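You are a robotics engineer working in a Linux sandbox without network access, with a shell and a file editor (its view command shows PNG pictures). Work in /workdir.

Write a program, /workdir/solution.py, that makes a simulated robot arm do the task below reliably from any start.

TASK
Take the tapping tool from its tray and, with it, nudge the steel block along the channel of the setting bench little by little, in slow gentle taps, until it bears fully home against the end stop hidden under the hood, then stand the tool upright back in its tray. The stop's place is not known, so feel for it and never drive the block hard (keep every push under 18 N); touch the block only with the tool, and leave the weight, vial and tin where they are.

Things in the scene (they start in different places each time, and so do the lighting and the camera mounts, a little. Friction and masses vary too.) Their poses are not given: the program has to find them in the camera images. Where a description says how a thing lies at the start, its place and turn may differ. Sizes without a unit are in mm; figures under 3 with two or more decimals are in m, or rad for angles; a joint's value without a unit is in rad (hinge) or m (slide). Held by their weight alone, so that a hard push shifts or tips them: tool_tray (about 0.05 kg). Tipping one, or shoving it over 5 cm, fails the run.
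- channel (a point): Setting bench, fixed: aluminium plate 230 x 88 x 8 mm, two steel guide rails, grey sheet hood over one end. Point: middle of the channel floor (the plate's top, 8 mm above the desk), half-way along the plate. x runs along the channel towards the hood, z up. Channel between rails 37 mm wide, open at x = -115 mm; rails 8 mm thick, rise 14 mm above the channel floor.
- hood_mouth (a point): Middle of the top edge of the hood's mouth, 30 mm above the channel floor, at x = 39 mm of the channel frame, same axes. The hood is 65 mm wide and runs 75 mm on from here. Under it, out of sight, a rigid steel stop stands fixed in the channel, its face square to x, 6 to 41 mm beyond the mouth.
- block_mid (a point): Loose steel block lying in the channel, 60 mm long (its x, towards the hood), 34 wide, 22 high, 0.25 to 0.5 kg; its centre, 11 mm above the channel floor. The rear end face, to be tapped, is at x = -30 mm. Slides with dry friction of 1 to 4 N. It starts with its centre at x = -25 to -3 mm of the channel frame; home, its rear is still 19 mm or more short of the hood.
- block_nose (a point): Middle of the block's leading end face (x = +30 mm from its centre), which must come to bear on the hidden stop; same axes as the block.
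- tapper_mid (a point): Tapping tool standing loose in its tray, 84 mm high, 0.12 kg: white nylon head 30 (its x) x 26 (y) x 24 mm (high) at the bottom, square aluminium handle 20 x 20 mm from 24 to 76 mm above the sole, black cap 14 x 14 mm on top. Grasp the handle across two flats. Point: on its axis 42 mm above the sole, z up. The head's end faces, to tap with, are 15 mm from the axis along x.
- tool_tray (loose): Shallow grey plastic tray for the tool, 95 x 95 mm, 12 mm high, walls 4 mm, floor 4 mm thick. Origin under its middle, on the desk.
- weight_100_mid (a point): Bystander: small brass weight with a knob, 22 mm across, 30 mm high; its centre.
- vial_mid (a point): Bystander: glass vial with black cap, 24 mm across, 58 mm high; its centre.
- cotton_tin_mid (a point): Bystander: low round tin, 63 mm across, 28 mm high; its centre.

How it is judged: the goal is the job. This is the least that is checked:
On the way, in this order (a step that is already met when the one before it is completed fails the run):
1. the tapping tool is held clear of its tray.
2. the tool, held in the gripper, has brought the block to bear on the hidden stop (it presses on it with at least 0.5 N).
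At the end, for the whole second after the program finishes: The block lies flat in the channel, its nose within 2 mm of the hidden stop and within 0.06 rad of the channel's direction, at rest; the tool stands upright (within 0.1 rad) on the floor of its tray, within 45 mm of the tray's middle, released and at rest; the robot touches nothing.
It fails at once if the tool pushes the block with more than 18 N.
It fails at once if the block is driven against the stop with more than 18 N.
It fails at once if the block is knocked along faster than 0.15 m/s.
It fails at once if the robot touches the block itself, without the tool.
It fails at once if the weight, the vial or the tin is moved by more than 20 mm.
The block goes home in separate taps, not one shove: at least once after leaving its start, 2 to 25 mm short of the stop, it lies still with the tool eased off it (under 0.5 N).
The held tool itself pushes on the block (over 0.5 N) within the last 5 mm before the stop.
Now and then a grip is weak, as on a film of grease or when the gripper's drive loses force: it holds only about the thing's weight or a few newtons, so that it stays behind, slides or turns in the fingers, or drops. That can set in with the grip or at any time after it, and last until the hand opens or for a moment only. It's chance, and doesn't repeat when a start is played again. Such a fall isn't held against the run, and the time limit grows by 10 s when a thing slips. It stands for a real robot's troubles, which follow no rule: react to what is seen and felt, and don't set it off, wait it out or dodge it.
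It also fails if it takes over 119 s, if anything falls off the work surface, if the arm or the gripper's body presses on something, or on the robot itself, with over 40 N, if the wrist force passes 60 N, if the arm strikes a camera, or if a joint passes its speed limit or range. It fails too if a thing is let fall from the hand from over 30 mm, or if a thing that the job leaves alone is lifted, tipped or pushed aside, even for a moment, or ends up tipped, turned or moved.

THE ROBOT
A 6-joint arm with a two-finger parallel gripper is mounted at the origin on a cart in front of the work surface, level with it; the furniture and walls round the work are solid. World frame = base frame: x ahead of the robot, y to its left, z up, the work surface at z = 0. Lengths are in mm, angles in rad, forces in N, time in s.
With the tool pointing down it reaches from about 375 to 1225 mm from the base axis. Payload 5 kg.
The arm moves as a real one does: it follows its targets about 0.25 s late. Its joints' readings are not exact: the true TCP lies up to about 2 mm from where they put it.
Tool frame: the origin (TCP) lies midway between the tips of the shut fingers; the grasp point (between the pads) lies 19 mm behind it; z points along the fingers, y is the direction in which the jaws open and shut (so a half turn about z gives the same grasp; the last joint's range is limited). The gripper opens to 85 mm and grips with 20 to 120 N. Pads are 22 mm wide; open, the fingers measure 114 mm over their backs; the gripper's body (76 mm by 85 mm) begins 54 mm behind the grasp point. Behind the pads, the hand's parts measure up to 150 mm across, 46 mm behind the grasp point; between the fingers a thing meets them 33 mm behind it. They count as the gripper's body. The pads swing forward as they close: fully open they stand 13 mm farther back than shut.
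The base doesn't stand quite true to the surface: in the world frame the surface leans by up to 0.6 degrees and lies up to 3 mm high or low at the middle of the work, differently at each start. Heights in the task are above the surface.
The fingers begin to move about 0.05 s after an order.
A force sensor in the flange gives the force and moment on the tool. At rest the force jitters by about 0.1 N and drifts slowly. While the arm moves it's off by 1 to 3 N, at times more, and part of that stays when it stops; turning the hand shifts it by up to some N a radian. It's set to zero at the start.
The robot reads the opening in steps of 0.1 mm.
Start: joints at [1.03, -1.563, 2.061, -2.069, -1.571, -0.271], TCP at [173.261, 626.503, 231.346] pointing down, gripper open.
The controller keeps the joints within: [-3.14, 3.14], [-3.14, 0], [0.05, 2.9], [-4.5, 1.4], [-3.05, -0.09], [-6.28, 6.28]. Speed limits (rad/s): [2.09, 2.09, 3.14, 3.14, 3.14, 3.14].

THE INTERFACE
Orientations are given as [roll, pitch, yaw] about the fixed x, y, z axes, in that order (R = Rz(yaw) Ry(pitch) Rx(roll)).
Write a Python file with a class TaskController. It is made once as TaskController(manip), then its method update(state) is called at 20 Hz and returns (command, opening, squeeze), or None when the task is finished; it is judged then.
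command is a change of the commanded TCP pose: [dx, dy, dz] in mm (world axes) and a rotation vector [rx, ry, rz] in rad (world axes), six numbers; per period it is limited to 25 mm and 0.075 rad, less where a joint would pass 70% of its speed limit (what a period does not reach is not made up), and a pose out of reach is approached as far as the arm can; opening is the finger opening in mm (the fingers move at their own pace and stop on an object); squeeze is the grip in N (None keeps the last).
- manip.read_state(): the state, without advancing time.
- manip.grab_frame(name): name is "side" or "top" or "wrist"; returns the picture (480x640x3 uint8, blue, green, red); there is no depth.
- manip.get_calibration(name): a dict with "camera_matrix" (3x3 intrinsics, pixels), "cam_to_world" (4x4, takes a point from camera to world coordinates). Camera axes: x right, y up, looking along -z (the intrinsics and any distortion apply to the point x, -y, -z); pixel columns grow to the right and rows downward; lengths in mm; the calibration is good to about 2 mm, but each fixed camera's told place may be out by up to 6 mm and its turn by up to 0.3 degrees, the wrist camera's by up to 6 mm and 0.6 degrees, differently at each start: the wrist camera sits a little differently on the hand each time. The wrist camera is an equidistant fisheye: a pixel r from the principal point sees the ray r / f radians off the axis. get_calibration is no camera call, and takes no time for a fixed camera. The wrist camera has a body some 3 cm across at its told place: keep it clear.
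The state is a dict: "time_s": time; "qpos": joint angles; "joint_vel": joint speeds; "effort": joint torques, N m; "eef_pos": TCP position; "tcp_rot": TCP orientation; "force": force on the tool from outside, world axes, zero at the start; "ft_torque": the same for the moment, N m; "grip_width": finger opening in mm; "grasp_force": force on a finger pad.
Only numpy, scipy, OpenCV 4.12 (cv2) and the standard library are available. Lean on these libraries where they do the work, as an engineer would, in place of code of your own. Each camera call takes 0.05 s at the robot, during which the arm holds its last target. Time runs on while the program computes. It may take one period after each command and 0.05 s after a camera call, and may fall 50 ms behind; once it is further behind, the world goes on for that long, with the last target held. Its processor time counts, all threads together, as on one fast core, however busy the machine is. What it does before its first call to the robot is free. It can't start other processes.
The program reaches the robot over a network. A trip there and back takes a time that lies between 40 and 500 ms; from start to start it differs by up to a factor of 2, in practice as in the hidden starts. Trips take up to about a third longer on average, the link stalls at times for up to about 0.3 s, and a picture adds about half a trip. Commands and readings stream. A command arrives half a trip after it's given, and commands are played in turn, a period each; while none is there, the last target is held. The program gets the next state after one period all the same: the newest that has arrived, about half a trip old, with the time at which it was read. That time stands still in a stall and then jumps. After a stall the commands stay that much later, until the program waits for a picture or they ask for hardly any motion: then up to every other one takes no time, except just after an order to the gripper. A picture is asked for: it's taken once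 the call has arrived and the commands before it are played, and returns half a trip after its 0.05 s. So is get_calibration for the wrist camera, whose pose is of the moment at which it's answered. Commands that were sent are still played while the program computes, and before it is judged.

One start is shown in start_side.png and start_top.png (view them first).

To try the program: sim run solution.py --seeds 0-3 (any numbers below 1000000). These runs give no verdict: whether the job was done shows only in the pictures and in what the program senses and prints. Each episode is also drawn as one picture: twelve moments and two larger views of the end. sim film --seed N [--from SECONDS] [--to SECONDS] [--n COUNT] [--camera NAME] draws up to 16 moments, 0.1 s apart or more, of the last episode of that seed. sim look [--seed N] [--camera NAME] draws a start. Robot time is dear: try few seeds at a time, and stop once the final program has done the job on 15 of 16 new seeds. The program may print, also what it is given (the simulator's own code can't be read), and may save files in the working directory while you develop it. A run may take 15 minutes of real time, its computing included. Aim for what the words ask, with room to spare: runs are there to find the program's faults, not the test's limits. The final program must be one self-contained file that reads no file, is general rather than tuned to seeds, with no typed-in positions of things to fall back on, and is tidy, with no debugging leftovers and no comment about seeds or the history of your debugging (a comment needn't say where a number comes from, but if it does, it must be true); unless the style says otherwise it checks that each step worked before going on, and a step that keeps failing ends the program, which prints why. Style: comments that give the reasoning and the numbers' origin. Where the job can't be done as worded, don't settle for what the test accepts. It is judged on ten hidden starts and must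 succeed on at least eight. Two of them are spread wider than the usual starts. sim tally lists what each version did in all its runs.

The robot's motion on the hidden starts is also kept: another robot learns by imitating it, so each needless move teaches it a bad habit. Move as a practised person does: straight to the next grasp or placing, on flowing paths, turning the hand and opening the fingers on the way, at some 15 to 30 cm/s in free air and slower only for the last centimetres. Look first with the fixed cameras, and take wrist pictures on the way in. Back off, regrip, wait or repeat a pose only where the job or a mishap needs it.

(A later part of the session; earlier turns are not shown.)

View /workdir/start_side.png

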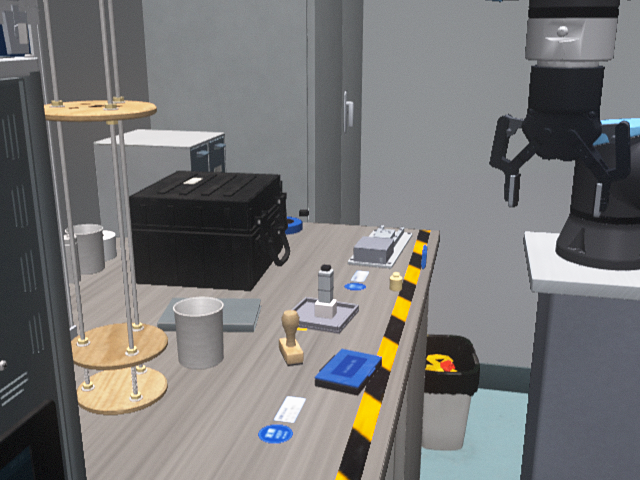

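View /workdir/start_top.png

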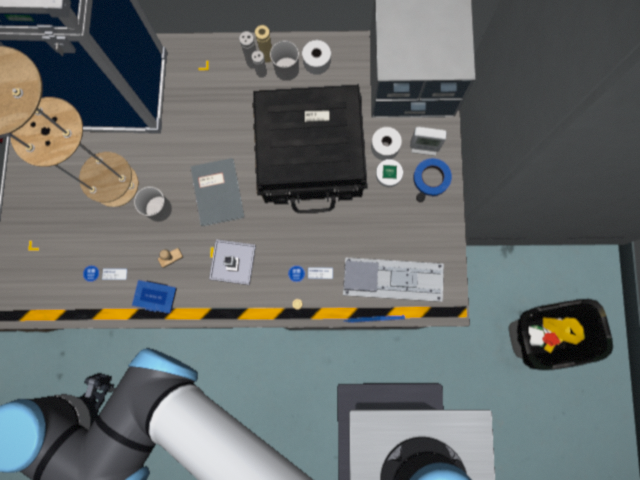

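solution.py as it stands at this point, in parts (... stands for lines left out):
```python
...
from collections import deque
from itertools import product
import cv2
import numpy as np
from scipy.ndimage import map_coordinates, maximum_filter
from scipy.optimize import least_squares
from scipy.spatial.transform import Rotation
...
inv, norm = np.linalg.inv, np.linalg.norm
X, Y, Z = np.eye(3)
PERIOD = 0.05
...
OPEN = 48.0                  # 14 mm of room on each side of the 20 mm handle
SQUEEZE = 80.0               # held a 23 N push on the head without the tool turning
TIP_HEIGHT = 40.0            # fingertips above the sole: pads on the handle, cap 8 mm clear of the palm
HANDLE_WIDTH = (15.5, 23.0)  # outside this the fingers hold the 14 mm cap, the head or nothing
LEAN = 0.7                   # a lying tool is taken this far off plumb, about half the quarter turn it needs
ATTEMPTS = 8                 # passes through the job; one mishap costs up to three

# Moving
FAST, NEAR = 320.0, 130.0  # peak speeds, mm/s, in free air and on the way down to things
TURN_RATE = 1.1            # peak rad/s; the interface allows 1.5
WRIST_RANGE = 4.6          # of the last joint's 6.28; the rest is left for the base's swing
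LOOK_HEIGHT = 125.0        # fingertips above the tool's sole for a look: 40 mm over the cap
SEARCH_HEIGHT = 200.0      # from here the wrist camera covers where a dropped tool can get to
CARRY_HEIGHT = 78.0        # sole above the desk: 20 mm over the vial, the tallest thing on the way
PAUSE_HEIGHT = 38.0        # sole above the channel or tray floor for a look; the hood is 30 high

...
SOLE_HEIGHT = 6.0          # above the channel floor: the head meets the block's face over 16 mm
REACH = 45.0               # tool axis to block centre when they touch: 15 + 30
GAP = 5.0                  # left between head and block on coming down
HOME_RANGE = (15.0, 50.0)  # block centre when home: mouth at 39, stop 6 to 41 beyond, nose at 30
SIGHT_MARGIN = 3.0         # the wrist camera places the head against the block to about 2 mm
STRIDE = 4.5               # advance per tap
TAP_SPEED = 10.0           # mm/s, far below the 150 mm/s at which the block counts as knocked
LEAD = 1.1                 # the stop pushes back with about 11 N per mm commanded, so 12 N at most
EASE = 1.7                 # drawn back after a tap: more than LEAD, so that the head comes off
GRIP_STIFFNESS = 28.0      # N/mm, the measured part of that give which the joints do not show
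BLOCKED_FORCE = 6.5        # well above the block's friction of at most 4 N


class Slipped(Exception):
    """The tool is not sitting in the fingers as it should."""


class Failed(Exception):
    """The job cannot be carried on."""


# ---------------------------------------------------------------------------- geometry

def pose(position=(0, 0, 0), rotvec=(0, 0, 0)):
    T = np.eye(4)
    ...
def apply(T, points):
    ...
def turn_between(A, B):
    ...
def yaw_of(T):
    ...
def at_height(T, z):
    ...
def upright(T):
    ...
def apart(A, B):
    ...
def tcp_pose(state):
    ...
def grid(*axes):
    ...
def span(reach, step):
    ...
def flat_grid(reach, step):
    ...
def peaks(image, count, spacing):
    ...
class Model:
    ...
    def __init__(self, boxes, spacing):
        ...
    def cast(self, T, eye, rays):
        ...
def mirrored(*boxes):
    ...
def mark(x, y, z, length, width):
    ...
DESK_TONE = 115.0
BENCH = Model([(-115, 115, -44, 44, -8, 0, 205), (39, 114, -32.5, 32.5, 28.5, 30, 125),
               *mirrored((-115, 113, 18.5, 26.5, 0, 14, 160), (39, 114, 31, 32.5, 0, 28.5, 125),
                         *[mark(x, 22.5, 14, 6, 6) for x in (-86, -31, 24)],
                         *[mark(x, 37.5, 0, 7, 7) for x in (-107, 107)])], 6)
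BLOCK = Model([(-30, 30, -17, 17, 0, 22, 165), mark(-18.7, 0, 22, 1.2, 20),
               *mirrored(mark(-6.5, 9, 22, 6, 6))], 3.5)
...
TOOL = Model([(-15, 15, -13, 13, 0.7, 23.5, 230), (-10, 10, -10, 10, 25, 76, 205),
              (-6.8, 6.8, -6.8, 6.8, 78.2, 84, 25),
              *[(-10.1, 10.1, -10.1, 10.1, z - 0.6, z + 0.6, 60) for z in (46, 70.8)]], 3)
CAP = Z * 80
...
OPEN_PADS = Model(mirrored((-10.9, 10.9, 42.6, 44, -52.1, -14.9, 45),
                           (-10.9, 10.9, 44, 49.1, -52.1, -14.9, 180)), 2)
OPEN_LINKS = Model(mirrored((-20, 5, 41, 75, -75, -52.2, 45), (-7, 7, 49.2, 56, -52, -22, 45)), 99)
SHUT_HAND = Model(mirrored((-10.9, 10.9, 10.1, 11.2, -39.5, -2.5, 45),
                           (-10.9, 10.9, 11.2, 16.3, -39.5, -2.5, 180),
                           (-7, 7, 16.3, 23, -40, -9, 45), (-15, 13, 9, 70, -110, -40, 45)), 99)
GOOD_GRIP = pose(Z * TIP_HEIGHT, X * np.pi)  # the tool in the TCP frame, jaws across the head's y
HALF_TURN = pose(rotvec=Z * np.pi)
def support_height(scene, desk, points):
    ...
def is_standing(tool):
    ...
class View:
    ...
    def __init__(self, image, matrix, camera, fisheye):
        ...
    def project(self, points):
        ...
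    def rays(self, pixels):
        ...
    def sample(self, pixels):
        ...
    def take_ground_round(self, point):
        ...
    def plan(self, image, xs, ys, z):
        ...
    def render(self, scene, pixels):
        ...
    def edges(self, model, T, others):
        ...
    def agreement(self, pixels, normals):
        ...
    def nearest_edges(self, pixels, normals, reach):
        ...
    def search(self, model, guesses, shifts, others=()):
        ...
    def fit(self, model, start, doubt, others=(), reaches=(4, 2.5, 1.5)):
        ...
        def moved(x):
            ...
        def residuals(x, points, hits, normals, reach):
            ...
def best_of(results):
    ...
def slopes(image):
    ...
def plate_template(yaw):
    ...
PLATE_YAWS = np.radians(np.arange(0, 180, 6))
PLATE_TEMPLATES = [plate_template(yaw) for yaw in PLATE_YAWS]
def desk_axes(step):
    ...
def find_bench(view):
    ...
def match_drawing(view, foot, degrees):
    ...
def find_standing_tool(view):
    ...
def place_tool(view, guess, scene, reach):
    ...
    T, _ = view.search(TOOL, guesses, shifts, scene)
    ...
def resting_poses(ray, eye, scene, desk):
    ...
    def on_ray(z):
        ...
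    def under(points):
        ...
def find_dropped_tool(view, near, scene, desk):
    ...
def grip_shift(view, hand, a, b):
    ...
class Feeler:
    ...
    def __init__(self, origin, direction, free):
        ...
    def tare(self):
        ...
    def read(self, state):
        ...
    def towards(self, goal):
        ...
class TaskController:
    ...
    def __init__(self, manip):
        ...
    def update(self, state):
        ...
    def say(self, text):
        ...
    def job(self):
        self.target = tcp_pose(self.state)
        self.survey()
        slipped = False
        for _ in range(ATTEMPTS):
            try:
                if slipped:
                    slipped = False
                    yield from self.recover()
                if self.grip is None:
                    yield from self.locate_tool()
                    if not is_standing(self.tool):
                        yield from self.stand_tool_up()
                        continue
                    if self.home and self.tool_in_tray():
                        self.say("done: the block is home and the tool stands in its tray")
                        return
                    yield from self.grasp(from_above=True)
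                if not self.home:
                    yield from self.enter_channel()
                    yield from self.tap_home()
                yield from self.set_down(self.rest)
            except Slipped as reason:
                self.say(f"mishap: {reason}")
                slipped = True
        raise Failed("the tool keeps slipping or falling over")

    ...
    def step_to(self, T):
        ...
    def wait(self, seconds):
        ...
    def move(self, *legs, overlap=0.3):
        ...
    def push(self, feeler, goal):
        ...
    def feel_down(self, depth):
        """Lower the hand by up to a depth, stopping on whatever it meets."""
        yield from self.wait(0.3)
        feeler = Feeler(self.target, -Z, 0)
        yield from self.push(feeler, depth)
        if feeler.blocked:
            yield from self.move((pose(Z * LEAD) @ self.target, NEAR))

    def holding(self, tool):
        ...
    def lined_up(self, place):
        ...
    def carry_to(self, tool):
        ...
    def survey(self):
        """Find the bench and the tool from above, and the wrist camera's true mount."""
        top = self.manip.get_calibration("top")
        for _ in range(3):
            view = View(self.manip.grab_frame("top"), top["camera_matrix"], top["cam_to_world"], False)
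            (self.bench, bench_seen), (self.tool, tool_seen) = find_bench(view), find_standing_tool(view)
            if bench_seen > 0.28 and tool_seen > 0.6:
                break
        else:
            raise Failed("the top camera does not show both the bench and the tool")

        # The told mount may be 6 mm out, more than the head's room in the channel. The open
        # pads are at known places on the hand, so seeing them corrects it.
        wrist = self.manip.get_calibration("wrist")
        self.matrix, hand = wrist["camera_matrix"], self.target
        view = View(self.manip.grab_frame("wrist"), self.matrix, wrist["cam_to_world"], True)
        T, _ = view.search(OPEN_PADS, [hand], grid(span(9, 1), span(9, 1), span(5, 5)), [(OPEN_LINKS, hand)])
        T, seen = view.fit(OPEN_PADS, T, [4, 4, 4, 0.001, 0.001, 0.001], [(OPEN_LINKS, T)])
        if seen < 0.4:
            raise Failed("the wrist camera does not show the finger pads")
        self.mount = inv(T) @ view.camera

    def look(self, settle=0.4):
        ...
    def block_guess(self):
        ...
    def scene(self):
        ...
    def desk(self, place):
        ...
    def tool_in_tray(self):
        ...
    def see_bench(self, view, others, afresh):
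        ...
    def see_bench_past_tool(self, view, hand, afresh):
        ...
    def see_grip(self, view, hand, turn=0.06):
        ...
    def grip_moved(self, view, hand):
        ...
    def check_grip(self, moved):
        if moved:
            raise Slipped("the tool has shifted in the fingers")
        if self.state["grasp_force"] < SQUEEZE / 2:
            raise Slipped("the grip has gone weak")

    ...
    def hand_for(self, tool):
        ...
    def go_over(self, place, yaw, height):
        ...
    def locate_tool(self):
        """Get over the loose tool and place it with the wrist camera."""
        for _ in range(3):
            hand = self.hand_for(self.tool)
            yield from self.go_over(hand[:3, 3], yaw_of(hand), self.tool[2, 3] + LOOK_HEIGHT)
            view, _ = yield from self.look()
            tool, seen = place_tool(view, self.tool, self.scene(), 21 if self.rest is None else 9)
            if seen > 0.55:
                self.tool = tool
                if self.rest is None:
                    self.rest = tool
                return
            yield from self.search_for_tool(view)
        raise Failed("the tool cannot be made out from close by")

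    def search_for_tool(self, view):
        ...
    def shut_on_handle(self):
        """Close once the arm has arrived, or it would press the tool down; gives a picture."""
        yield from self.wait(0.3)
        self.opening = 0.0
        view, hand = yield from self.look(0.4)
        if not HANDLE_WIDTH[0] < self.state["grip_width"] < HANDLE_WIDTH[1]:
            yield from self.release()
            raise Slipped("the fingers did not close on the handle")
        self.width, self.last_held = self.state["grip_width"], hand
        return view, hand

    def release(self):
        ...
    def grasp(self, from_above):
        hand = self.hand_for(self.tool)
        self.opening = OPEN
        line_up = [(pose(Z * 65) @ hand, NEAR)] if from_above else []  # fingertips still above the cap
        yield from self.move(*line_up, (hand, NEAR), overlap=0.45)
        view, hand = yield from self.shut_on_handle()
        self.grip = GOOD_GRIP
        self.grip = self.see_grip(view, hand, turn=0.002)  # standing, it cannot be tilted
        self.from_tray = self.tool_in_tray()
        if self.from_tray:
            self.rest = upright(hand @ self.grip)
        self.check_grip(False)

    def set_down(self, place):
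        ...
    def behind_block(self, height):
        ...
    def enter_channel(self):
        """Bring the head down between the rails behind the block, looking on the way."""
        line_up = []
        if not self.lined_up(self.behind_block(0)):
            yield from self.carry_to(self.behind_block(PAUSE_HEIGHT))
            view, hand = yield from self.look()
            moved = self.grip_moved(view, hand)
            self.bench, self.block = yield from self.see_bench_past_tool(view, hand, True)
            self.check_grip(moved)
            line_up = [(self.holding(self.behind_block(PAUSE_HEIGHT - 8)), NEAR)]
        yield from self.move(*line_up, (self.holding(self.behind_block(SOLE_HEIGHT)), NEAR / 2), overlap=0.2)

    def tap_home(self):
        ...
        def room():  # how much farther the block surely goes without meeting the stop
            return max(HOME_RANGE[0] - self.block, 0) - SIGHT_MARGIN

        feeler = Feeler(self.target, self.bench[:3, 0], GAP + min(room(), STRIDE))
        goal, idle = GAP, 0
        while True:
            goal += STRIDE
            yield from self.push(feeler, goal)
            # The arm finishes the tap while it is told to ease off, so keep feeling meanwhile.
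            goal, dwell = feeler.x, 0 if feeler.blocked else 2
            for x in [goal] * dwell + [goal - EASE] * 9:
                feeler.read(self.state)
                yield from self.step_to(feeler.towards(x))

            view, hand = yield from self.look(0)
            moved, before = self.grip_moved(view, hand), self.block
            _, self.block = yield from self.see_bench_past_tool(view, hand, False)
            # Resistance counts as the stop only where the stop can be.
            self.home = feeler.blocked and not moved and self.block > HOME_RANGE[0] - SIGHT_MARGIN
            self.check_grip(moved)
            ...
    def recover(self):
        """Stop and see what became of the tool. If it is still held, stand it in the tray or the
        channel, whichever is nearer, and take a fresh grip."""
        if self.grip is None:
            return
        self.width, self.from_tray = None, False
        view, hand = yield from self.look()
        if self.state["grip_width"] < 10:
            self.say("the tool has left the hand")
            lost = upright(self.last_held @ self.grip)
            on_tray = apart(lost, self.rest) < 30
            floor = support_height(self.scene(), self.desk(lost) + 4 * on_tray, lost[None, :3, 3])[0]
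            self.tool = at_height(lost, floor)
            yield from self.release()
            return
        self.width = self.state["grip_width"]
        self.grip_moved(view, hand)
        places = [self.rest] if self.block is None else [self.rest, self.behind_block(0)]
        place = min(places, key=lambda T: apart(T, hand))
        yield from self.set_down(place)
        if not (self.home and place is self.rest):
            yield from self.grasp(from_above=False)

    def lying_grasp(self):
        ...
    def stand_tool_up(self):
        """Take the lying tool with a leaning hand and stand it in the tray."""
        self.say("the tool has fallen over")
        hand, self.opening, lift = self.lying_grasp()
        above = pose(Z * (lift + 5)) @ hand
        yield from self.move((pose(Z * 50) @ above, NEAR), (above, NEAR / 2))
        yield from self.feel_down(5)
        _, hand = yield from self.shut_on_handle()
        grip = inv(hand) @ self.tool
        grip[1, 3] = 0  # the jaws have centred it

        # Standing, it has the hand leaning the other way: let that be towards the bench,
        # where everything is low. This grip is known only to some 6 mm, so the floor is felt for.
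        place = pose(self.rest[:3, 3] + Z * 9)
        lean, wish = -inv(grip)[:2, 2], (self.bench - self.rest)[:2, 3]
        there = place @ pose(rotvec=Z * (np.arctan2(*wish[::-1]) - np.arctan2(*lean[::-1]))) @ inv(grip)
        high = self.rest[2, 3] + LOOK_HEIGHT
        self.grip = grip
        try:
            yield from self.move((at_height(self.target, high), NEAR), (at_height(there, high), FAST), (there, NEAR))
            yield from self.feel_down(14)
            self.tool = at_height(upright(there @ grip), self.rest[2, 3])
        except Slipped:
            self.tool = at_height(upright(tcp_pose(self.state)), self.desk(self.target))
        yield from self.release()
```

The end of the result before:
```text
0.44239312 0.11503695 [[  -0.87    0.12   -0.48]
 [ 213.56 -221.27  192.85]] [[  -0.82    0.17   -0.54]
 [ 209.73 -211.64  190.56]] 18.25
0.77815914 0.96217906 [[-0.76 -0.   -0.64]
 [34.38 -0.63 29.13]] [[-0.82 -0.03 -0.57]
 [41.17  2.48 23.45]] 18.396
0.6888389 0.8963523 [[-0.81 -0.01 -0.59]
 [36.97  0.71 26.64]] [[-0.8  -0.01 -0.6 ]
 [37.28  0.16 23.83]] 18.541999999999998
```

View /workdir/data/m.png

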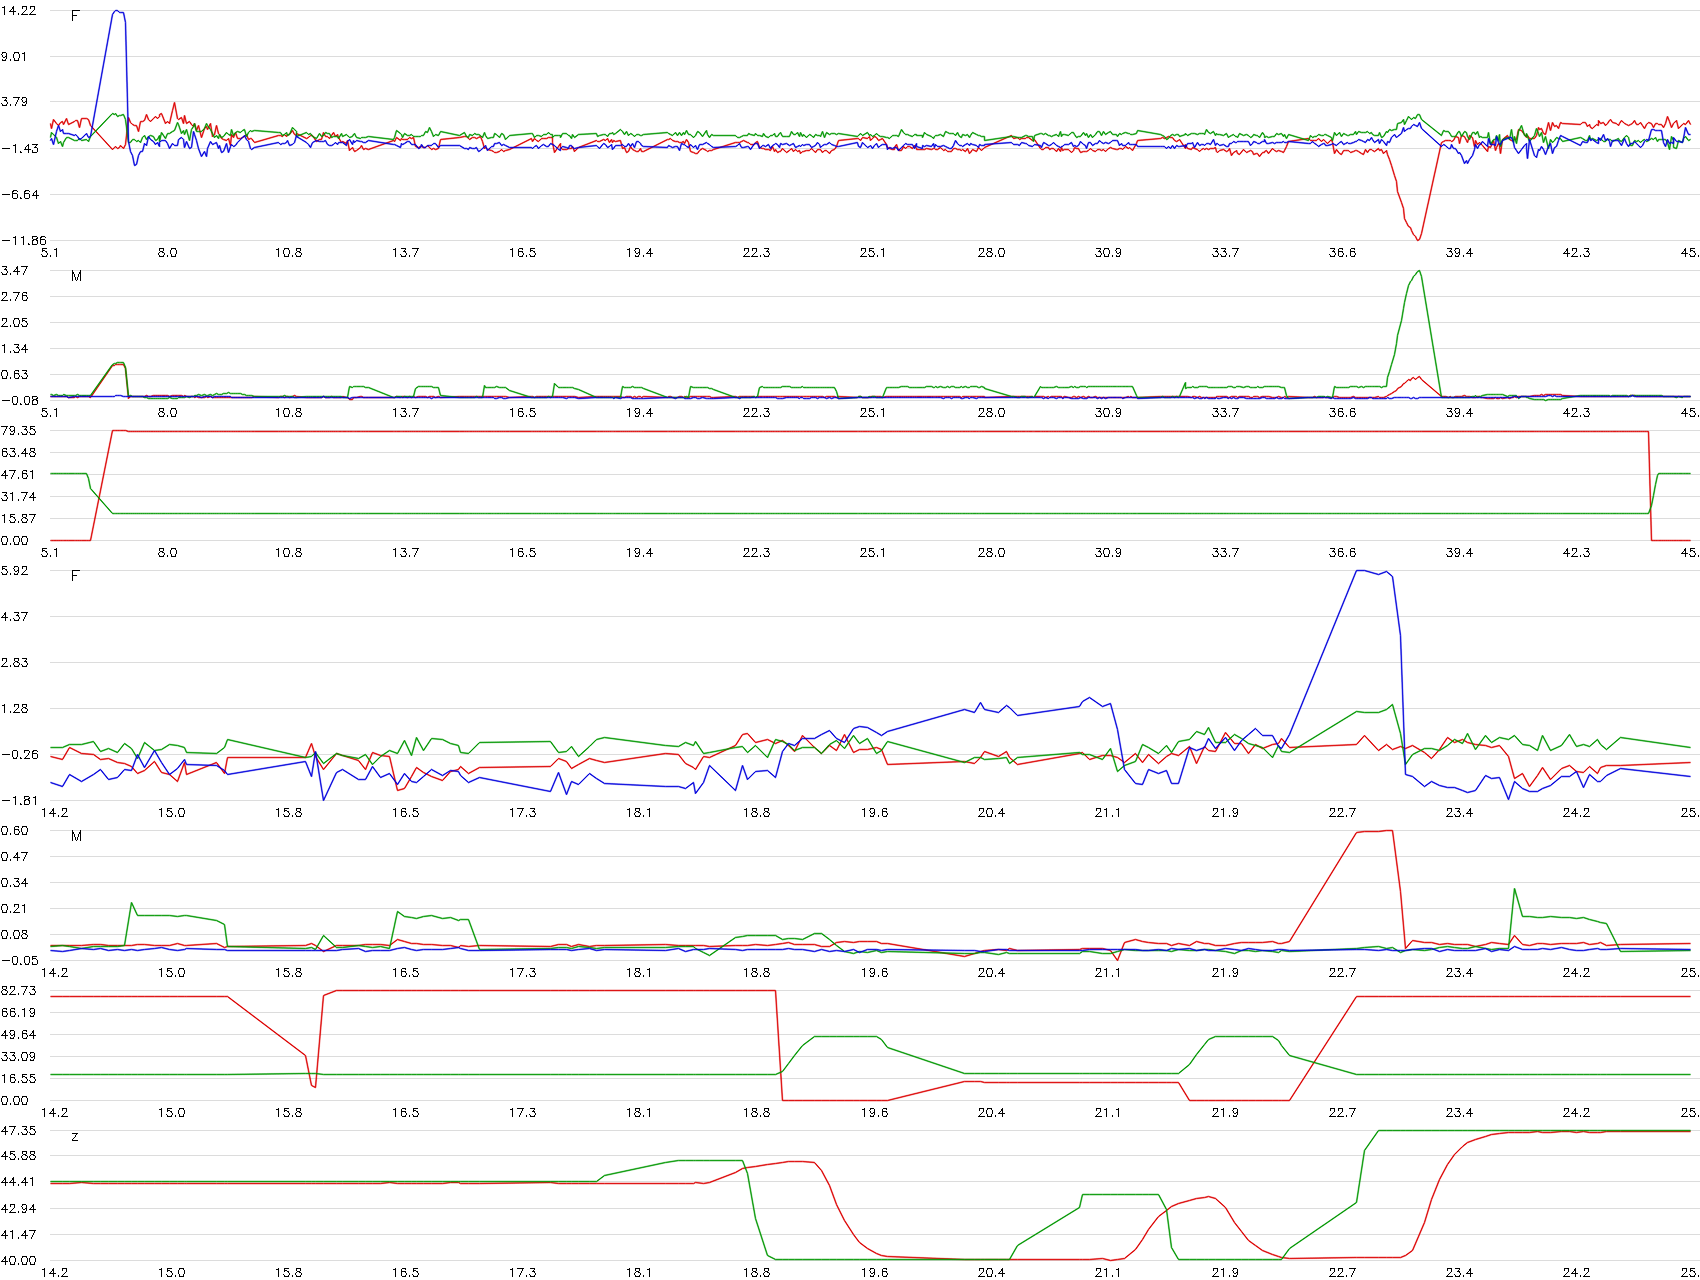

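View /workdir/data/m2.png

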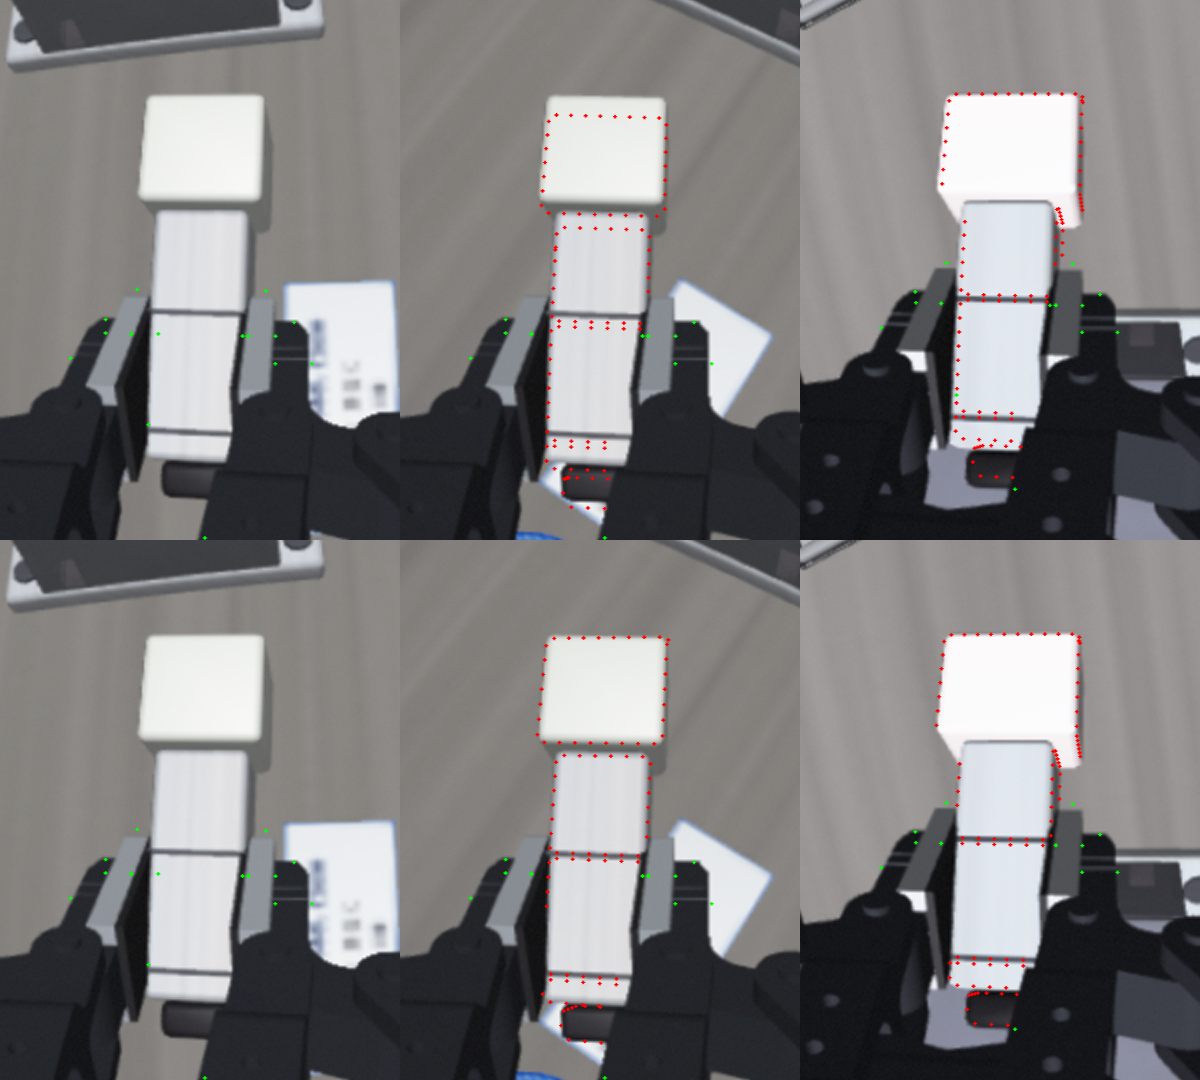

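```bash
cd /workdir; python3 - <<'E'
s=open('solution.py').read()
def rep(a,b):
    global s
    assert a in s,a
    s=s.replace(a,b)
rep('''class Failed(Exception):''','''class Shifted(Slipped):
    """A slip after which the tool is still held, in a way that has just been seen."""


class Failed(Exception):''')
rep('raise Slipped("the tool has shifted in the fingers")','raise Shifted("the tool has shifted in the fingers")')
rep('raise Slipped("the grip has gone weak")','raise Shifted("the grip has gone weak")')
rep('''        slipped = False
        for _ in range(ATTEMPTS):
            try:
                if slipped:
                    slipped = False
                    yield from self.recover()
''','''        mishap = None
        for _ in range(ATTEMPTS):
            try:
                if mishap and self.grip is not None:
                    yield from (self.regrip() if isinstance(mishap, Shifted) else self.recover())
                mishap = None
''')
rep('''                slipped = True
''','''                mishap = reason
''')
rep('''        """Stop and see what became of the tool. If it is still held, stand it in the tray or the
        channel, whichever is nearer, and take a fresh grip."""
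        if self.grip is None:
            return
''','''        """Stop and see what became of the tool."""
''')
rep('''        self.grip_moved(view, hand)
        places =''','''        self.grip_moved(view, hand)
        yield from self.regrip()

    def regrip(self):
        """Stand the tool in the tray or the channel, whichever is nearer, and take it afresh."""
        places =''')
rep("key=lambda T: apart(T, hand))","key=lambda T: apart(T, self.target))")
rep('''        _, hand = yield from self.shut_on_handle()
        grip = inv(hand) @ self.tool
''','''        view, hand = yield from self.shut_on_handle()
        tool, seen = place_tool(view, self.tool, [(SHUT_HAND, hand), *self.scene()], 7.5)
        grip = inv(hand) @ (tool if seen > 0.55 else self.tool)
''')
rep("        place = pose(self.rest[:3, 3] + Z * 9)","        place = pose(self.rest[:3, 3] + Z * 8)")
rep('''        for _ in range(3):
            hand = self.hand_for(self.tool)''','''        for enough in (0.55, 0.45, 0.45):  # less will do for a tool that a search has just found there
            hand = self.hand_for(self.tool)''')
rep('''            if seen > 0.55:
                self.tool = tool
                if self.rest''','''            if seen > enough:
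                self.tool = tool
                if self.rest''')
rep("21 if self.rest is None else 9)","21 if self.rest is None else 15)")
rep("TURN_RATE = 1.1 ","TURN_RATE = 1.3 ")
rep('''        yield from self.wait(0.3)
        self.opening = 0.0''','''        yield from self.wait(0.35)
        self.opening = 0.0''')
open('solution.py','w').write(s)
E
sed -n '1,60p;385,1000p' solution.py
```

```text
"""Tap the steel block home against its hidden stop, then return the tool to its tray.

Seeing: each thing is a handful of boxes whose edges are fitted to the pictures; colours
change from start to start, shapes do not. The top camera finds things roughly, the wrist
camera places them to about a millimetre and watches how the tool sits in the fingers.
Feeling: readings arrive too late to stop a push by force alone, so near the stop the
command never leads the last place known to be free by more than is harmless.

Lengths are in mm, poses are 4x4 matrices. The tool's frame has its origin in the sole.
"""
from collections import deque
from itertools import product

import cv2
import numpy as np
from scipy.ndimage import map_coordinates, maximum_filter
from scipy.optimize import least_squares
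from scipy.spatial.transform import Rotation

cv2.setNumThreads(1)  # all threads count against the clock
inv, norm = np.linalg.inv, np.linalg.norm
X, Y, Z = np.eye(3)
PERIOD = 0.05

# Gripping
OPEN = 48.0                  # 14 mm of room on each side of the 20 mm handle
SQUEEZE = 80.0               # held a 23 N push on the head without the tool turning
TIP_HEIGHT = 40.0            # fingertips above the sole: pads on the handle, cap 8 mm clear of the palm
HANDLE_WIDTH = (15.5, 23.0)  # outside this the fingers hold the 14 mm cap, the head or nothing
LEAN = 0.7                   # a lying tool is taken this far off plumb, about half the quarter turn it needs
ATTEMPTS = 8                 # passes through the job; one mishap costs up to three

# Moving
FAST, NEAR = 320.0, 130.0  # peak speeds, mm/s, in free air and on the way down to things
TURN_RATE = 1.3            # peak rad/s; the interface allows 1.5
WRIST_RANGE = 4.6          # of the last joint's 6.28; the rest is left for the base's swing
LOOK_HEIGHT = 125.0        # fingertips above the tool's sole for a look: 40 mm over the cap
SEARCH_HEIGHT = 200.0      # from here the wrist camera covers where a dropped tool can get to
CARRY_HEIGHT = 78.0        # sole above the desk: 20 mm over the vial, the tallest thing on the way
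PAUSE_HEIGHT = 38.0        # sole above the channel or tray floor for a look; the hood is 30 high

# Tapping
SOLE_HEIGHT = 6.0          # above the channel floor: the head meets the block's face over 16 mm
REACH = 45.0               # tool axis to block centre when they touch: 15 + 30
GAP = 5.0                  # left between head and block on coming down
HOME_RANGE = (15.0, 50.0)  # block centre when home: mouth at 39, stop 6 to 41 beyond, nose at 30
SIGHT_MARGIN = 3.0         # the wrist camera places the head against the block to about 2 mm
STRIDE = 4.5               # advance per tap
TAP_SPEED = 10.0           # mm/s, far below the 150 mm/s at which the block counts as knocked
LEAD = 1.1                 # the stop pushes back with about 11 N per mm commanded, so 12 N at most
EASE = 1.7                 # drawn back after a tap: more than LEAD, so that the head comes off
GRIP_STIFFNESS = 28.0      # N/mm, the measured part of that give which the joints do not show
BLOCKED_FORCE = 6.5        # well above the block's friction of at most 4 N


class Slipped(Exception):
    """The tool is not sitting in the fingers as it should."""


class Shifted(Slipped):
    points, plan = view.plan(view.grey, *desk_axes(2), 84)
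    # A cap is darker than the map 10 mm away in every direction; the vial's lid is too wide for that.
    ring = cv2.circle(np.zeros((11, 11), np.uint8), (5, 5), 5, 1)
    spots = cv2.erode(cv2.dilate(plan, np.ones((3, 3))), ring) - 1.5 * plan
    results = []
    for i, j in peaks(spots, 8, 9):
        foot = points[i, j] - CAP
        clutter = view.take_ground_round(foot)  # the tray's floor is plain, a tape roll's setting is not
        _, likeness = match_drawing(view, foot, range(0, 180, 36))
        results.append((foot, likeness + min(spots[i, j], 45) / 100 - clutter / 40))
    foot, _ = best_of(results)
    view.take_ground_round(foot)
    return match_drawing(view, foot, range(0, 180, 10))


def place_tool(view, guess, scene, reach):
    """The loose tool near a guess, as (pose, agreement). Its nearly square head is tried both ways round."""
    view.take_ground_round(guess[:3, 3])
    shifts = grid(span(reach, 1.5), span(reach, 1.5), span(4, 4) - 2)
    if is_standing(guess):
        guesses, doubt = [guess @ pose(rotvec=Z * turn) for turn in span(0.6, 0.2)], [4, 4, 3, 0, 0, 0.2]
    else:
        middle = pose(apply(guess, Z * 42))
        guesses = [middle @ pose(rotvec=Z * turn) @ inv(middle) @ guess for turn in span(0.12, 0.06)]
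        doubt = [4, 4, 4, 0.05, 0.05, 0.05]
    T, _ = view.search(TOOL, guesses, shifts, scene)
    same, other = (view.fit(TOOL, T @ pose(rotvec=Z * turn), doubt, scene) for turn in (0, np.pi / 2))
    T, seen = other if other[1] > same[1] + 0.03 else same
    # Rounded corners make the tool look small, and so a measured 1 % farther away than it is.
    return pose(0.01 * (view.eye - T[:3, 3])) @ T, seen


def resting_poses(ray, eye, scene, desk):
    """The ways the tool could be standing or lying with its cap on a line of sight."""
    def on_ray(z):
        return eye + ray * (z - eye[2]) / ray[2]

    def under(points):
        return support_height(scene, desk, points).max()

    floors = {round(under(on_ray(desk + rise)[None])) for rise in (80, 90, 115)} | {round(desk)}
    poses = [pose(on_ray(z + 80) - CAP, Z * yaw) for z in floors for yaw in np.arange(4) * np.pi / 8]
    # Lying, it rests on the end of the handle, 10 mm under its axis, and on the head, 14 mm under.
    cap = on_ray(under(on_ray(desk + 20) + flat_grid(6, 6)) + 10)
    for yaw in np.radians(np.arange(0, 360, 12)):
        heading = pose(cap, Z * yaw)
        head = under(apply(heading, flat_grid(10, 10) - X * 68)) + 14
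        slope = np.arcsin(np.clip((head - cap[2]) / 68, -0.6, 0.6))
        poses.append(heading @ pose(rotvec=Y * (np.pi / 2 + slope)) @ pose(-CAP))
    return poses


def find_dropped_tool(view, near, scene, desk):
    """Look for the cap among the small dark spots in view, then for the rest of the tool on it."""
    value = cv2.GaussianBlur(view.image.max(2).astype(np.float32), (0, 0), 2)
    # Dark, and with something bright close by in every direction, unlike stripes and large things.
    ring = cv2.circle(np.zeros((37, 37), np.uint8), (18, 18), 18, 1)
    spots = cv2.erode(cv2.dilate(value, np.ones((9, 9))), ring) / (value + 15)
    view.take_ground_round(near)
    results = []
    for pixel in peaks(spots[:320], 8, 21)[:, ::-1]:  # the hand fills the rows below
        poses = resting_poses(view.rays(pixel[None])[0], view.eye, scene, desk)
        results.append(view.search(TOOL, poses, flat_grid(6, 1.5), scene))
    results.sort(key=lambda result: -result[1])
    return best_of(place_tool(view, T, scene, 4.5) for T, _ in results[:2])


def grip_shift(view, hand, a, b):
    """How far apart two grips put the head and the top of the handle in the picture, in pixels."""
    corners = np.array([[15, 0, 24], [10, 0, 76]])
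    return norm(view.project(apply(hand @ a, corners)) - view.project(apply(hand @ b, corners)), axis=1).max()


# ---------------------------------------------------------------------------- feeling

class Feeler:
    """A straight line along which the hand feels its way; x is its advance from the origin.

    The command is kept within LEAD of the farthest place known to be free. However late the
    readings come, an obstacle just beyond that place is then met with a harmless force.
    """

    def __init__(self, origin, direction, free):
        self.origin, self.direction, self.free, self.x = origin, direction, free, 0.0
        self.tare()

    def tare(self):
        """The sensor's offset wanders, so each push takes its zero from its first readings.
        The arm's lag ensures that those are from before the push."""
        self.zero, self.pushes, self.blocked = [], deque([0.0] * 3, 3), False

    def read(self, state):
        force = -state["force"] @ self.direction
        if len(self.zero) < 4:
            self.zero.append(force)
        self.pushes.append(force - np.mean(self.zero))
        self.blocked |= np.mean(self.pushes) > BLOCKED_FORCE
        offset = state["eef_pos"] - self.origin[:3, 3]
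        x = offset @ self.direction
        if norm(offset - x * self.direction) < 1.5:  # late readings may be from before the line
            self.free = max(self.free, x - max(self.pushes[-1], 0) / GRIP_STIFFNESS)

    def towards(self, goal):
        """The next period's pose."""
        step = TAP_SPEED * PERIOD
        self.x = min(np.clip(goal, self.x - step, self.x + step), self.free + LEAD)
        return pose(self.direction * self.x) @ self.origin


# ---------------------------------------------------------------------------- the job

class TaskController:
    """The job is written as generators that yield one command per period."""

    def __init__(self, manip):
        self.manip = manip
        self.steps = self.job()
        self.state = self.target = None
        self.opening = 85.0
        self.matrix = self.mount = None  # the wrist camera, and its pose in the TCP frame
        self.bench = self.block = None   # the channel's pose; the block's x in it, once seen close up
        self.tool = None                 # where the loose tool is thought to be
        self.rest = None                 # the tool's place in its tray
        self.grip = None                 # the tool in the TCP frame, while it is held
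        self.width = None                # the opening at which it is held, while that is watched
        self.last_held = None            # the hand's pose at the last such reading
        self.from_tray = False          # still held just as it was taken from the tray
        self.home = False

    def update(self, state):
        self.state = state
        try:
            return next(self.steps, None)
        except Failed as reason:
            self.say(f"giving up: {reason}")
            return None

    def say(self, text):
        print(f"{self.state['time_s']:5.1f} s  {text}")

    def job(self):
        self.target = tcp_pose(self.state)
        self.survey()
        mishap = None
        for _ in range(ATTEMPTS):
            try:
                if mishap and self.grip is not None:
                    yield from (self.regrip() if isinstance(mishap, Shifted) else self.recover())
                mishap = None
                if self.grip is None:
                    yield from self.locate_tool()
                    if not is_standing(self.tool):
                        yield from self.stand_tool_up()
                        continue
                    if self.home and self.tool_in_tray():
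                        self.say("done: the block is home and the tool stands in its tray")
                        return
                    yield from self.grasp(from_above=True)
                if not self.home:
                    yield from self.enter_channel()
                    yield from self.tap_home()
                yield from self.set_down(self.rest)
            except Slipped as reason:
                self.say(f"mishap: {reason}")
                mishap = reason
        raise Failed("the tool keeps slipping or falling over")

    # ------------------------------------------------------------------------ moving

    def step_to(self, T):
        if self.width is not None:
            # A weak grip reads up to 3 mm wider than a firm one; the cap is 6 mm narrower than the handle.
            if not -3.5 < self.state["grip_width"] - self.width < 5:
                raise Slipped("the fingers have lost the handle")
            self.last_held = tcp_pose(self.state)
        command = np.r_[T[:3, 3] - self.target[:3, 3], turn_between(self.target, T)]
        self.target = T
        yield command, self.opening, SQUEEZE

    def wait(self, seconds):
        for _ in range(round(seconds / PERIOD)):
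            yield from self.step_to(self.target)

    def move(self, *legs, overlap=0.3):
        """Move through (pose, peak speed) legs. Each starts before the last has ended, which
        rounds the corners."""
        start, previous, plan, begin, end = self.target, self.target, [], 0.0, 0.0
        wrist = self.state["qpos"][5]
        for T, speed in legs:
            # A turn is a yaw about the vertical plus a tilt about the hand's own axes. The yaw
            # takes the long way round if the short one would wind the last joint too far.
            yaw = (yaw_of(T) - yaw_of(previous) + np.pi) % (2 * np.pi) - np.pi
            if abs(wrist - yaw) > max(WRIST_RANGE, abs(wrist) + 0.5):
                yaw -= np.sign(yaw) * 2 * np.pi
            wrist -= yaw
            tilt = turn_between(np.eye(4), inv(pose(rotvec=Z * yaw) @ previous) @ T)
            shift = T[:3, 3] - previous[:3, 3]
            # A minimum-jerk move peaks at 1.875 times its mean speed. The root term keeps
            # short moves under 1 m/s^2.
            time = max(1.875 * norm(shift) / speed, 1.875 * np.hypot(yaw, norm(tilt)) / TURN_RATE,
                       0.076 * np.sqrt(norm(shift)), PERIOD)
            begin = max(begin, end - min(overlap, time / 2))
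            plan.append((begin, time, shift, yaw, tilt))
            previous, end = T, max(end, begin + time)
        for now in np.arange(PERIOD, end + PERIOD, PERIOD):
            T = start.copy()
            for begin, time, shift, yaw, tilt in plan:
                u = np.clip((now - begin) / time, 0, 1)
                u = u ** 3 * (10 - 15 * u + 6 * u * u)
                T[:3, 3] += u * shift
                T[:3, :3] = (pose(rotvec=Z * u * yaw) @ T @ pose(rotvec=u * tilt))[:3, :3]
            yield from self.step_to(T)

    def push(self, feeler, goal):
        """Feel along a line until the goal is commanded or something is in the way."""
        feeler.tare()
        deadline = self.state["time_s"] + 15
        while feeler.x < goal and not feeler.blocked:
            if self.state["time_s"] > deadline:
                raise Failed("the arm is not following its commands")
            feeler.read(self.state)
            yield from self.step_to(feeler.towards(goal))

    def feel_down(self, depth):
        """Lower the hand by up to a depth, stopping on whatever it meets."""
        yield from self.wait(0.3)
        feeler = Feeler(self.target, -Z, 0)
        yield from self.push(feeler, depth)
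        if feeler.blocked:
            yield from self.move((pose(Z * LEAD) @ self.target, NEAR))

    def holding(self, tool):
        """The hand's pose that brings the held tool to the given pose."""
        return tool @ inv(self.grip)

    def lined_up(self, place):
        """Whether the held tool can go straight to a place without brushing a rail or the block."""
        tool = self.target @ self.grip
        return apart(tool, place) < 8 and norm(turn_between(upright(tool), place)) < 0.1

    def carry_to(self, tool):
        """Straight up until the fingers would be clear of a tool that stayed behind, across,
< truncated lines 303-365 >
..., reach = self.bench, self.block, 10
        if afresh:  # the top camera may be out by 6 mm and by 0.3 degrees over 1.4 m
            guesses = [bench @ pose(rotvec=Z * turn) for turn in span(0.03, 0.03)]
            bench, _ = view.search(BENCH, guesses, flat_grid(22, 2), others)
            bench, _ = view.fit(BENCH, bench, [5, 5, 5, 0.003, 0.003, 0.03], others, (6, 4))
            block_x, reach = self.block_guess(), 22
        shifts = grid(span(reach, 0.5), span(1, 1), [0]) @ bench[:3, :3].T
        block, _ = view.search(BLOCK, [bench @ pose(X * block_x)], shifts, [(BENCH, bench), *others])
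        bench, bench_seen = view.fit(BENCH, bench, [3, 3, 3, 0.003, 0.003, 0.02], [(BLOCK, block), *others], (2.5, 1.5))
        block, block_seen = view.fit(BLOCK, block, [2, 1, 0, 0, 0, 0.02], [(BENCH, bench), *others], (2.5, 1.5))
        return (bench, (inv(bench) @ block)[0, 3]) if min(bench_seen, block_seen) > 0.4 else None

    def see_bench_past_tool(self, view, hand, afresh):
        """see_bench with the tool in the hand; a second picture is taken if need be."""
        for again in (False, True):
            if again:
                view, hand = yield from self.look()
            found = self.see_bench(view, [(SHUT_HAND, hand), (TOOL, hand @ self.grip)], afresh or again)
            if found:
                return found
        raise Failed("the wrist camera does not show the bench and the block")

    def see_grip(self, view, hand, turn=0.06):
        """The tool in the TCP frame. Between flat pads it can only slide, or turn about y."""
        others = [(SHUT_HAND, hand), *self.scene()]
        doubt = [3, 1, 3, 0.003, turn, 0.003]
        T, _ = view.search(TOOL, [hand @ self.grip], grid(span(5, 1), span(1, 1), span(6, 2)) @ hand[:3, :3].T, others)
        T, seen = view.fit(TOOL, T, doubt, others)
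        if seen < 0.65:  # not where it was: try every way of having slid and turned
            pivot = pose(-Z * 19)
            guesses = [hand @ pivot @ pose(rotvec=Y * angle) @ inv(pivot) @ pose(Z * slide) @ GOOD_GRIP
                       for angle in span(0.48, 0.06) for slide in (0, 13, 26, 39)]
            wide, _ = view.search(TOOL, guesses, grid(span(7.5, 1.5), [0], span(7.5, 1.5)) @ hand[:3, :3].T, others)
            T, seen = best_of([(T, seen), view.fit(TOOL, wide, [3, 1, 3, 0.003, 0.06, 0.003], others)])
        if seen < 0.35:
            raise Slipped("the tool does not show between the fingers")
        return inv(hand) @ T

    def grip_moved(self, view, hand):
        """Whether the tool has shifted in the fingers; if so, the new grip is noted."""
        grip = self.see_grip(view, hand)
        moved = grip_shift(view, hand, self.grip, grip) > 2.5  # about 1.5 mm; the fit repeats to half that
        if moved:
            self.grip, self.from_tray = grip, False
        return moved

    def check_grip(self, moved):
        if moved:
            raise Shifted("the tool has shifted in the fingers")
        if self.state["grasp_force"] < SQUEEZE / 2:
            raise Shifted("the grip has gone weak")

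    # ------------------------------------------------------------------------ taking the tool

    def hand_for(self, tool):
        """The hand's pose for taking the tool where it stands, or for reaching down on it where it lies."""
        if not is_standing(tool):
            # Flat on the two upright sides, the camera over the head, where the lean lifts it.
            ahead = -tool[:3, 2]
            jaws = min(tool[:3, 0], tool[:3, 1], key=lambda axis: abs(axis[2]))
            jaws = jaws * np.sign(np.cross(ahead, jaws) @ -Z)
            T = pose(apply(tool, Z * 44))
            T[:3, :3] = np.column_stack([ahead, jaws, np.cross(ahead, jaws)])
            return T
        # The tool is alike both ways round. Take the way that needs less turning, now and
        # towards the hood, leaning to the one that keeps the camera off the crowded back of the desk.
        wish = self.bench[:3, 0] - 0.3 * X
        if apart(self.target, tool) < 40 and self.target[:3, 0] @ wish > -0.5:
            wish = wish + 2 * self.target[:3, 0]
        return (tool if tool[:3, 0] @ wish >= 0 else tool @ HALF_TURN) @ inv(GOOD_GRIP)

    def go_over(self, place, yaw, height):
        """Bring the empty hand, pointing down, over a place; it rises clear before it moves across."""
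        there = pose([*place[:2], height], Z * yaw) @ pose(rotvec=X * np.pi)
        rise = [(at_height(self.target, height), FAST)] if self.target[2, 3] < height else []
        yield from self.move(*rise, (there, FAST))

    def locate_tool(self):
        """Get over the loose tool and place it with the wrist camera."""
        for enough in (0.55, 0.45, 0.45):  # less will do for a tool that a search has just found there
            hand = self.hand_for(self.tool)
            yield from self.go_over(hand[:3, 3], yaw_of(hand), self.tool[2, 3] + LOOK_HEIGHT)
            view, _ = yield from self.look()
            tool, seen = place_tool(view, self.tool, self.scene(), 21 if self.rest is None else 15)
            if seen > enough:
                self.tool = tool
                if self.rest is None:
                    self.rest = tool
                return
            yield from self.search_for_tool(view)
        raise Failed("the tool cannot be made out from close by")

    def search_for_tool(self, view):
        """Search the picture at hand, then from higher up: where the tool was lost, and to
        either side of there along the way between tray and bench."""
        lost, yaw = self.tool, yaw_of(self.target)
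        way = (self.bench - (lost if self.rest is None else self.rest))[:3, 3]
        for along in (None, 0, 150, -150):
            if along is not None:
                # The camera's view is centred some 40 mm ahead of the fingers.
                place = lost[:3, 3] + along * way / norm(way) - 40 * self.target[:3, 0]
                yield from self.go_over(place, yaw, SEARCH_HEIGHT)
                view, _ = yield from self.look()
            if apart(lost, self.bench) < 180:  # the tool may have come down on it, or moved the block
                self.bench, self.block = self.see_bench(view, [], True) or (self.bench, self.block)
            tool, seen = find_dropped_tool(view, lost[:3, 3], self.scene(), self.desk(lost))
            if seen > 0.5:
                self.tool = tool
                return
        raise Failed("the tool is nowhere to be seen")

    def shut_on_handle(self):
        """Close once the arm has arrived, or it would press the tool down; gives a picture."""
        yield from self.wait(0.35)
        self.opening = 0.0
        view, hand = yield from self.look(0.4)
        if not HANDLE_WIDTH[0] < self.state["grip_width"] < HANDLE_WIDTH[1]:
            yield from self.release()
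            raise Slipped("the fingers did not close on the handle")
        self.width, self.last_held = self.state["grip_width"], hand
        return view, hand

    def release(self):
        self.grip = self.width = None
        self.opening = OPEN
        yield from self.wait(0.15)  # the arm's own lag gives the fingers the rest of their time

    def grasp(self, from_above):
        hand = self.hand_for(self.tool)
        self.opening = OPEN
        line_up = [(pose(Z * 65) @ hand, NEAR)] if from_above else []  # fingertips still above the cap
        yield from self.move(*line_up, (hand, NEAR), overlap=0.45)
        view, hand = yield from self.shut_on_handle()
        self.grip = GOOD_GRIP
        self.grip = self.see_grip(view, hand, turn=0.002)  # standing, it cannot be tilted
        self.from_tray = self.tool_in_tray()
        if self.from_tray:
            self.rest = upright(hand @ self.grip)
        self.check_grip(False)

    def set_down(self, place):
        """Stand the held tool at a place and let go."""
        if not self.lined_up(place):
            yield from self.carry_to(pose(Z * PAUSE_HEIGHT) @ place)
            # Had it slid down unnoticed, it would be rammed into the floor.
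            self.grip_moved(*(yield from self.look(0.1)))
        # A grip taken in the tray repeats the height it was taken at; any other is known to about 2 mm.
        clearance = 0.5 if self.from_tray else 2.5
        yield from self.move((self.holding(pose(Z * clearance) @ place), NEAR / 2))
        yield from self.wait(0.3)
        self.tool = place
        yield from self.release()

    # ------------------------------------------------------------------------ tapping

    def behind_block(self, height):
        return self.bench @ pose([self.block_guess() - REACH - GAP, 0, height])

    def enter_channel(self):
        """Bring the head down between the rails behind the block, looking on the way."""
        line_up = []
        if not self.lined_up(self.behind_block(0)):
            yield from self.carry_to(self.behind_block(PAUSE_HEIGHT))
            view, hand = yield from self.look()
            moved = self.grip_moved(view, hand)
            self.bench, self.block = yield from self.see_bench_past_tool(view, hand, True)
            self.check_grip(moved)
            line_up = [(self.holding(self.behind_block(PAUSE_HEIGHT - 8)), NEAR)]
        yield from self.move(*line_up, (self.holding(self.behind_block(SOLE_HEIGHT)), NEAR / 2), overlap=0.2)

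    def tap_home(self):
        """Tap, ease off and look, until a tap is stopped by more than friction."""
        def room():  # how much farther the block surely goes without meeting the stop
            return max(HOME_RANGE[0] - self.block, 0) - SIGHT_MARGIN

        feeler = Feeler(self.target, self.bench[:3, 0], GAP + min(room(), STRIDE))
        goal, idle = GAP, 0
        while True:
            goal += STRIDE
            yield from self.push(feeler, goal)
            # The arm finishes the tap while it is told to ease off, so keep feeling meanwhile.
            goal, dwell = feeler.x, 0 if feeler.blocked else 2
            for x in [goal] * dwell + [goal - EASE] * 9:
                feeler.read(self.state)
                yield from self.step_to(feeler.towards(x))

            view, hand = yield from self.look(0)
            moved, before = self.grip_moved(view, hand), self.block
            _, self.block = yield from self.see_bench_past_tool(view, hand, False)
            # Resistance counts as the stop only where the stop can be.
            self.home = feeler.blocked and not moved and self.block > HOME_RANGE[0] - SIGHT_MARGIN
            self.check_grip(moved)
            if self.home:
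                self.say(f"the block bears on the stop, {self.block + 30 - 39:.0f} mm inside the hood")
                return
            idle = idle + 1 if self.block - before < 1 else 0
            if idle == 3:
                raise Failed("the block does not move, though it is not home")
            if self.block > HOME_RANGE[1] + SIGHT_MARGIN:
                raise Failed("no stop was felt where there should be one")
            feeler.free = feeler.x if feeler.blocked else max(feeler.free, goal + room())

    # ------------------------------------------------------------------------ mishaps

    def recover(self):
        """Stop and see what became of the tool."""
        self.width, self.from_tray = None, False
        view, hand = yield from self.look()
        if self.state["grip_width"] < 10:
            self.say("the tool has left the hand")
            lost = upright(self.last_held @ self.grip)
            on_tray = apart(lost, self.rest) < 30
            floor = support_height(self.scene(), self.desk(lost) + 4 * on_tray, lost[None, :3, 3])[0]
            self.tool = at_height(lost, floor)
            yield from self.release()
            return
        self.width = self.state["grip_width"]
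        self.grip_moved(view, hand)
        yield from self.regrip()

    def regrip(self):
        """Stand the tool in the tray or the channel, whichever is nearer, and take it afresh."""
        places = [self.rest] if self.block is None else [self.rest, self.behind_block(0)]
        place = min(places, key=lambda T: apart(T, self.target))
        yield from self.set_down(place)
        if not (self.home and place is self.rest):
            yield from self.grasp(from_above=False)

    def lying_grasp(self):
        """The hand's pose, its opening, and how much it must be raised to keep the fingers off
        their surroundings, for the grasp along the lying handle that can go lowest."""
        options = []
        for opening, shift in product((OPEN, 34), (0, 12, 22)):
            hand = self.hand_for(self.tool) @ pose(-X * shift, Y * LEAN)
            side = np.arange(12, opening / 2 + 15, 3)  # what a finger covers or sweeps, with 2 mm to spare
            fingers = apply(hand, grid(span(12, 6), np.r_[-side, side], [0, -15, -30]))
            # The tray's turn is not known, so its 12 mm walls are taken to be anywhere near it.
            desk = self.desk(hand) + 12 * (apart(hand, self.rest) < 110)
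            lift = (support_height(self.scene(), desk, fingers) + 2 - fingers[:, 2]).max()
            options.append((hand, opening, max(lift, 2)))
        lowest = min(lift for _, _, lift in options)
        if lowest > 14:  # the pads would barely reach the handle
            raise Failed("the tool lies where the fingers cannot get at it")
        return next(option for option in options if option[2] < lowest + 2)

    def stand_tool_up(self):
        """Take the lying tool with a leaning hand and stand it in the tray."""
        self.say("the tool has fallen over")
        hand, self.opening, lift = self.lying_grasp()
        above = pose(Z * (lift + 5)) @ hand
        yield from self.move((pose(Z * 50) @ above, NEAR), (above, NEAR / 2))
        yield from self.feel_down(5)
        view, hand = yield from self.shut_on_handle()
        tool, seen = place_tool(view, self.tool, [(SHUT_HAND, hand), *self.scene()], 7.5)
        grip = inv(hand) @ (tool if seen > 0.55 else self.tool)
        grip[1, 3] = 0  # the jaws have centred it

        # Standing, it has the hand leaning the other way: let that be towards the bench,
        # where everything is low. This grip is known only to some 6 mm, so the floor is felt for.
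        place = pose(self.rest[:3, 3] + Z * 8)
        lean, wish = -inv(grip)[:2, 2], (self.bench - self.rest)[:2, 3]
        there = place @ pose(rotvec=Z * (np.arctan2(*wish[::-1]) - np.arctan2(*lean[::-1]))) @ inv(grip)
        high = self.rest[2, 3] + LOOK_HEIGHT
        self.grip = grip
        try:
            yield from self.move((at_height(self.target, high), NEAR), (at_height(there, high), FAST), (there, NEAR))
            yield from self.feel_down(14)
            self.tool = at_height(upright(there @ grip), self.rest[2, 3])
        except Slipped:
            self.tool = at_height(upright(tcp_pose(self.state)), self.desk(self.target))
        yield from self.release()
```

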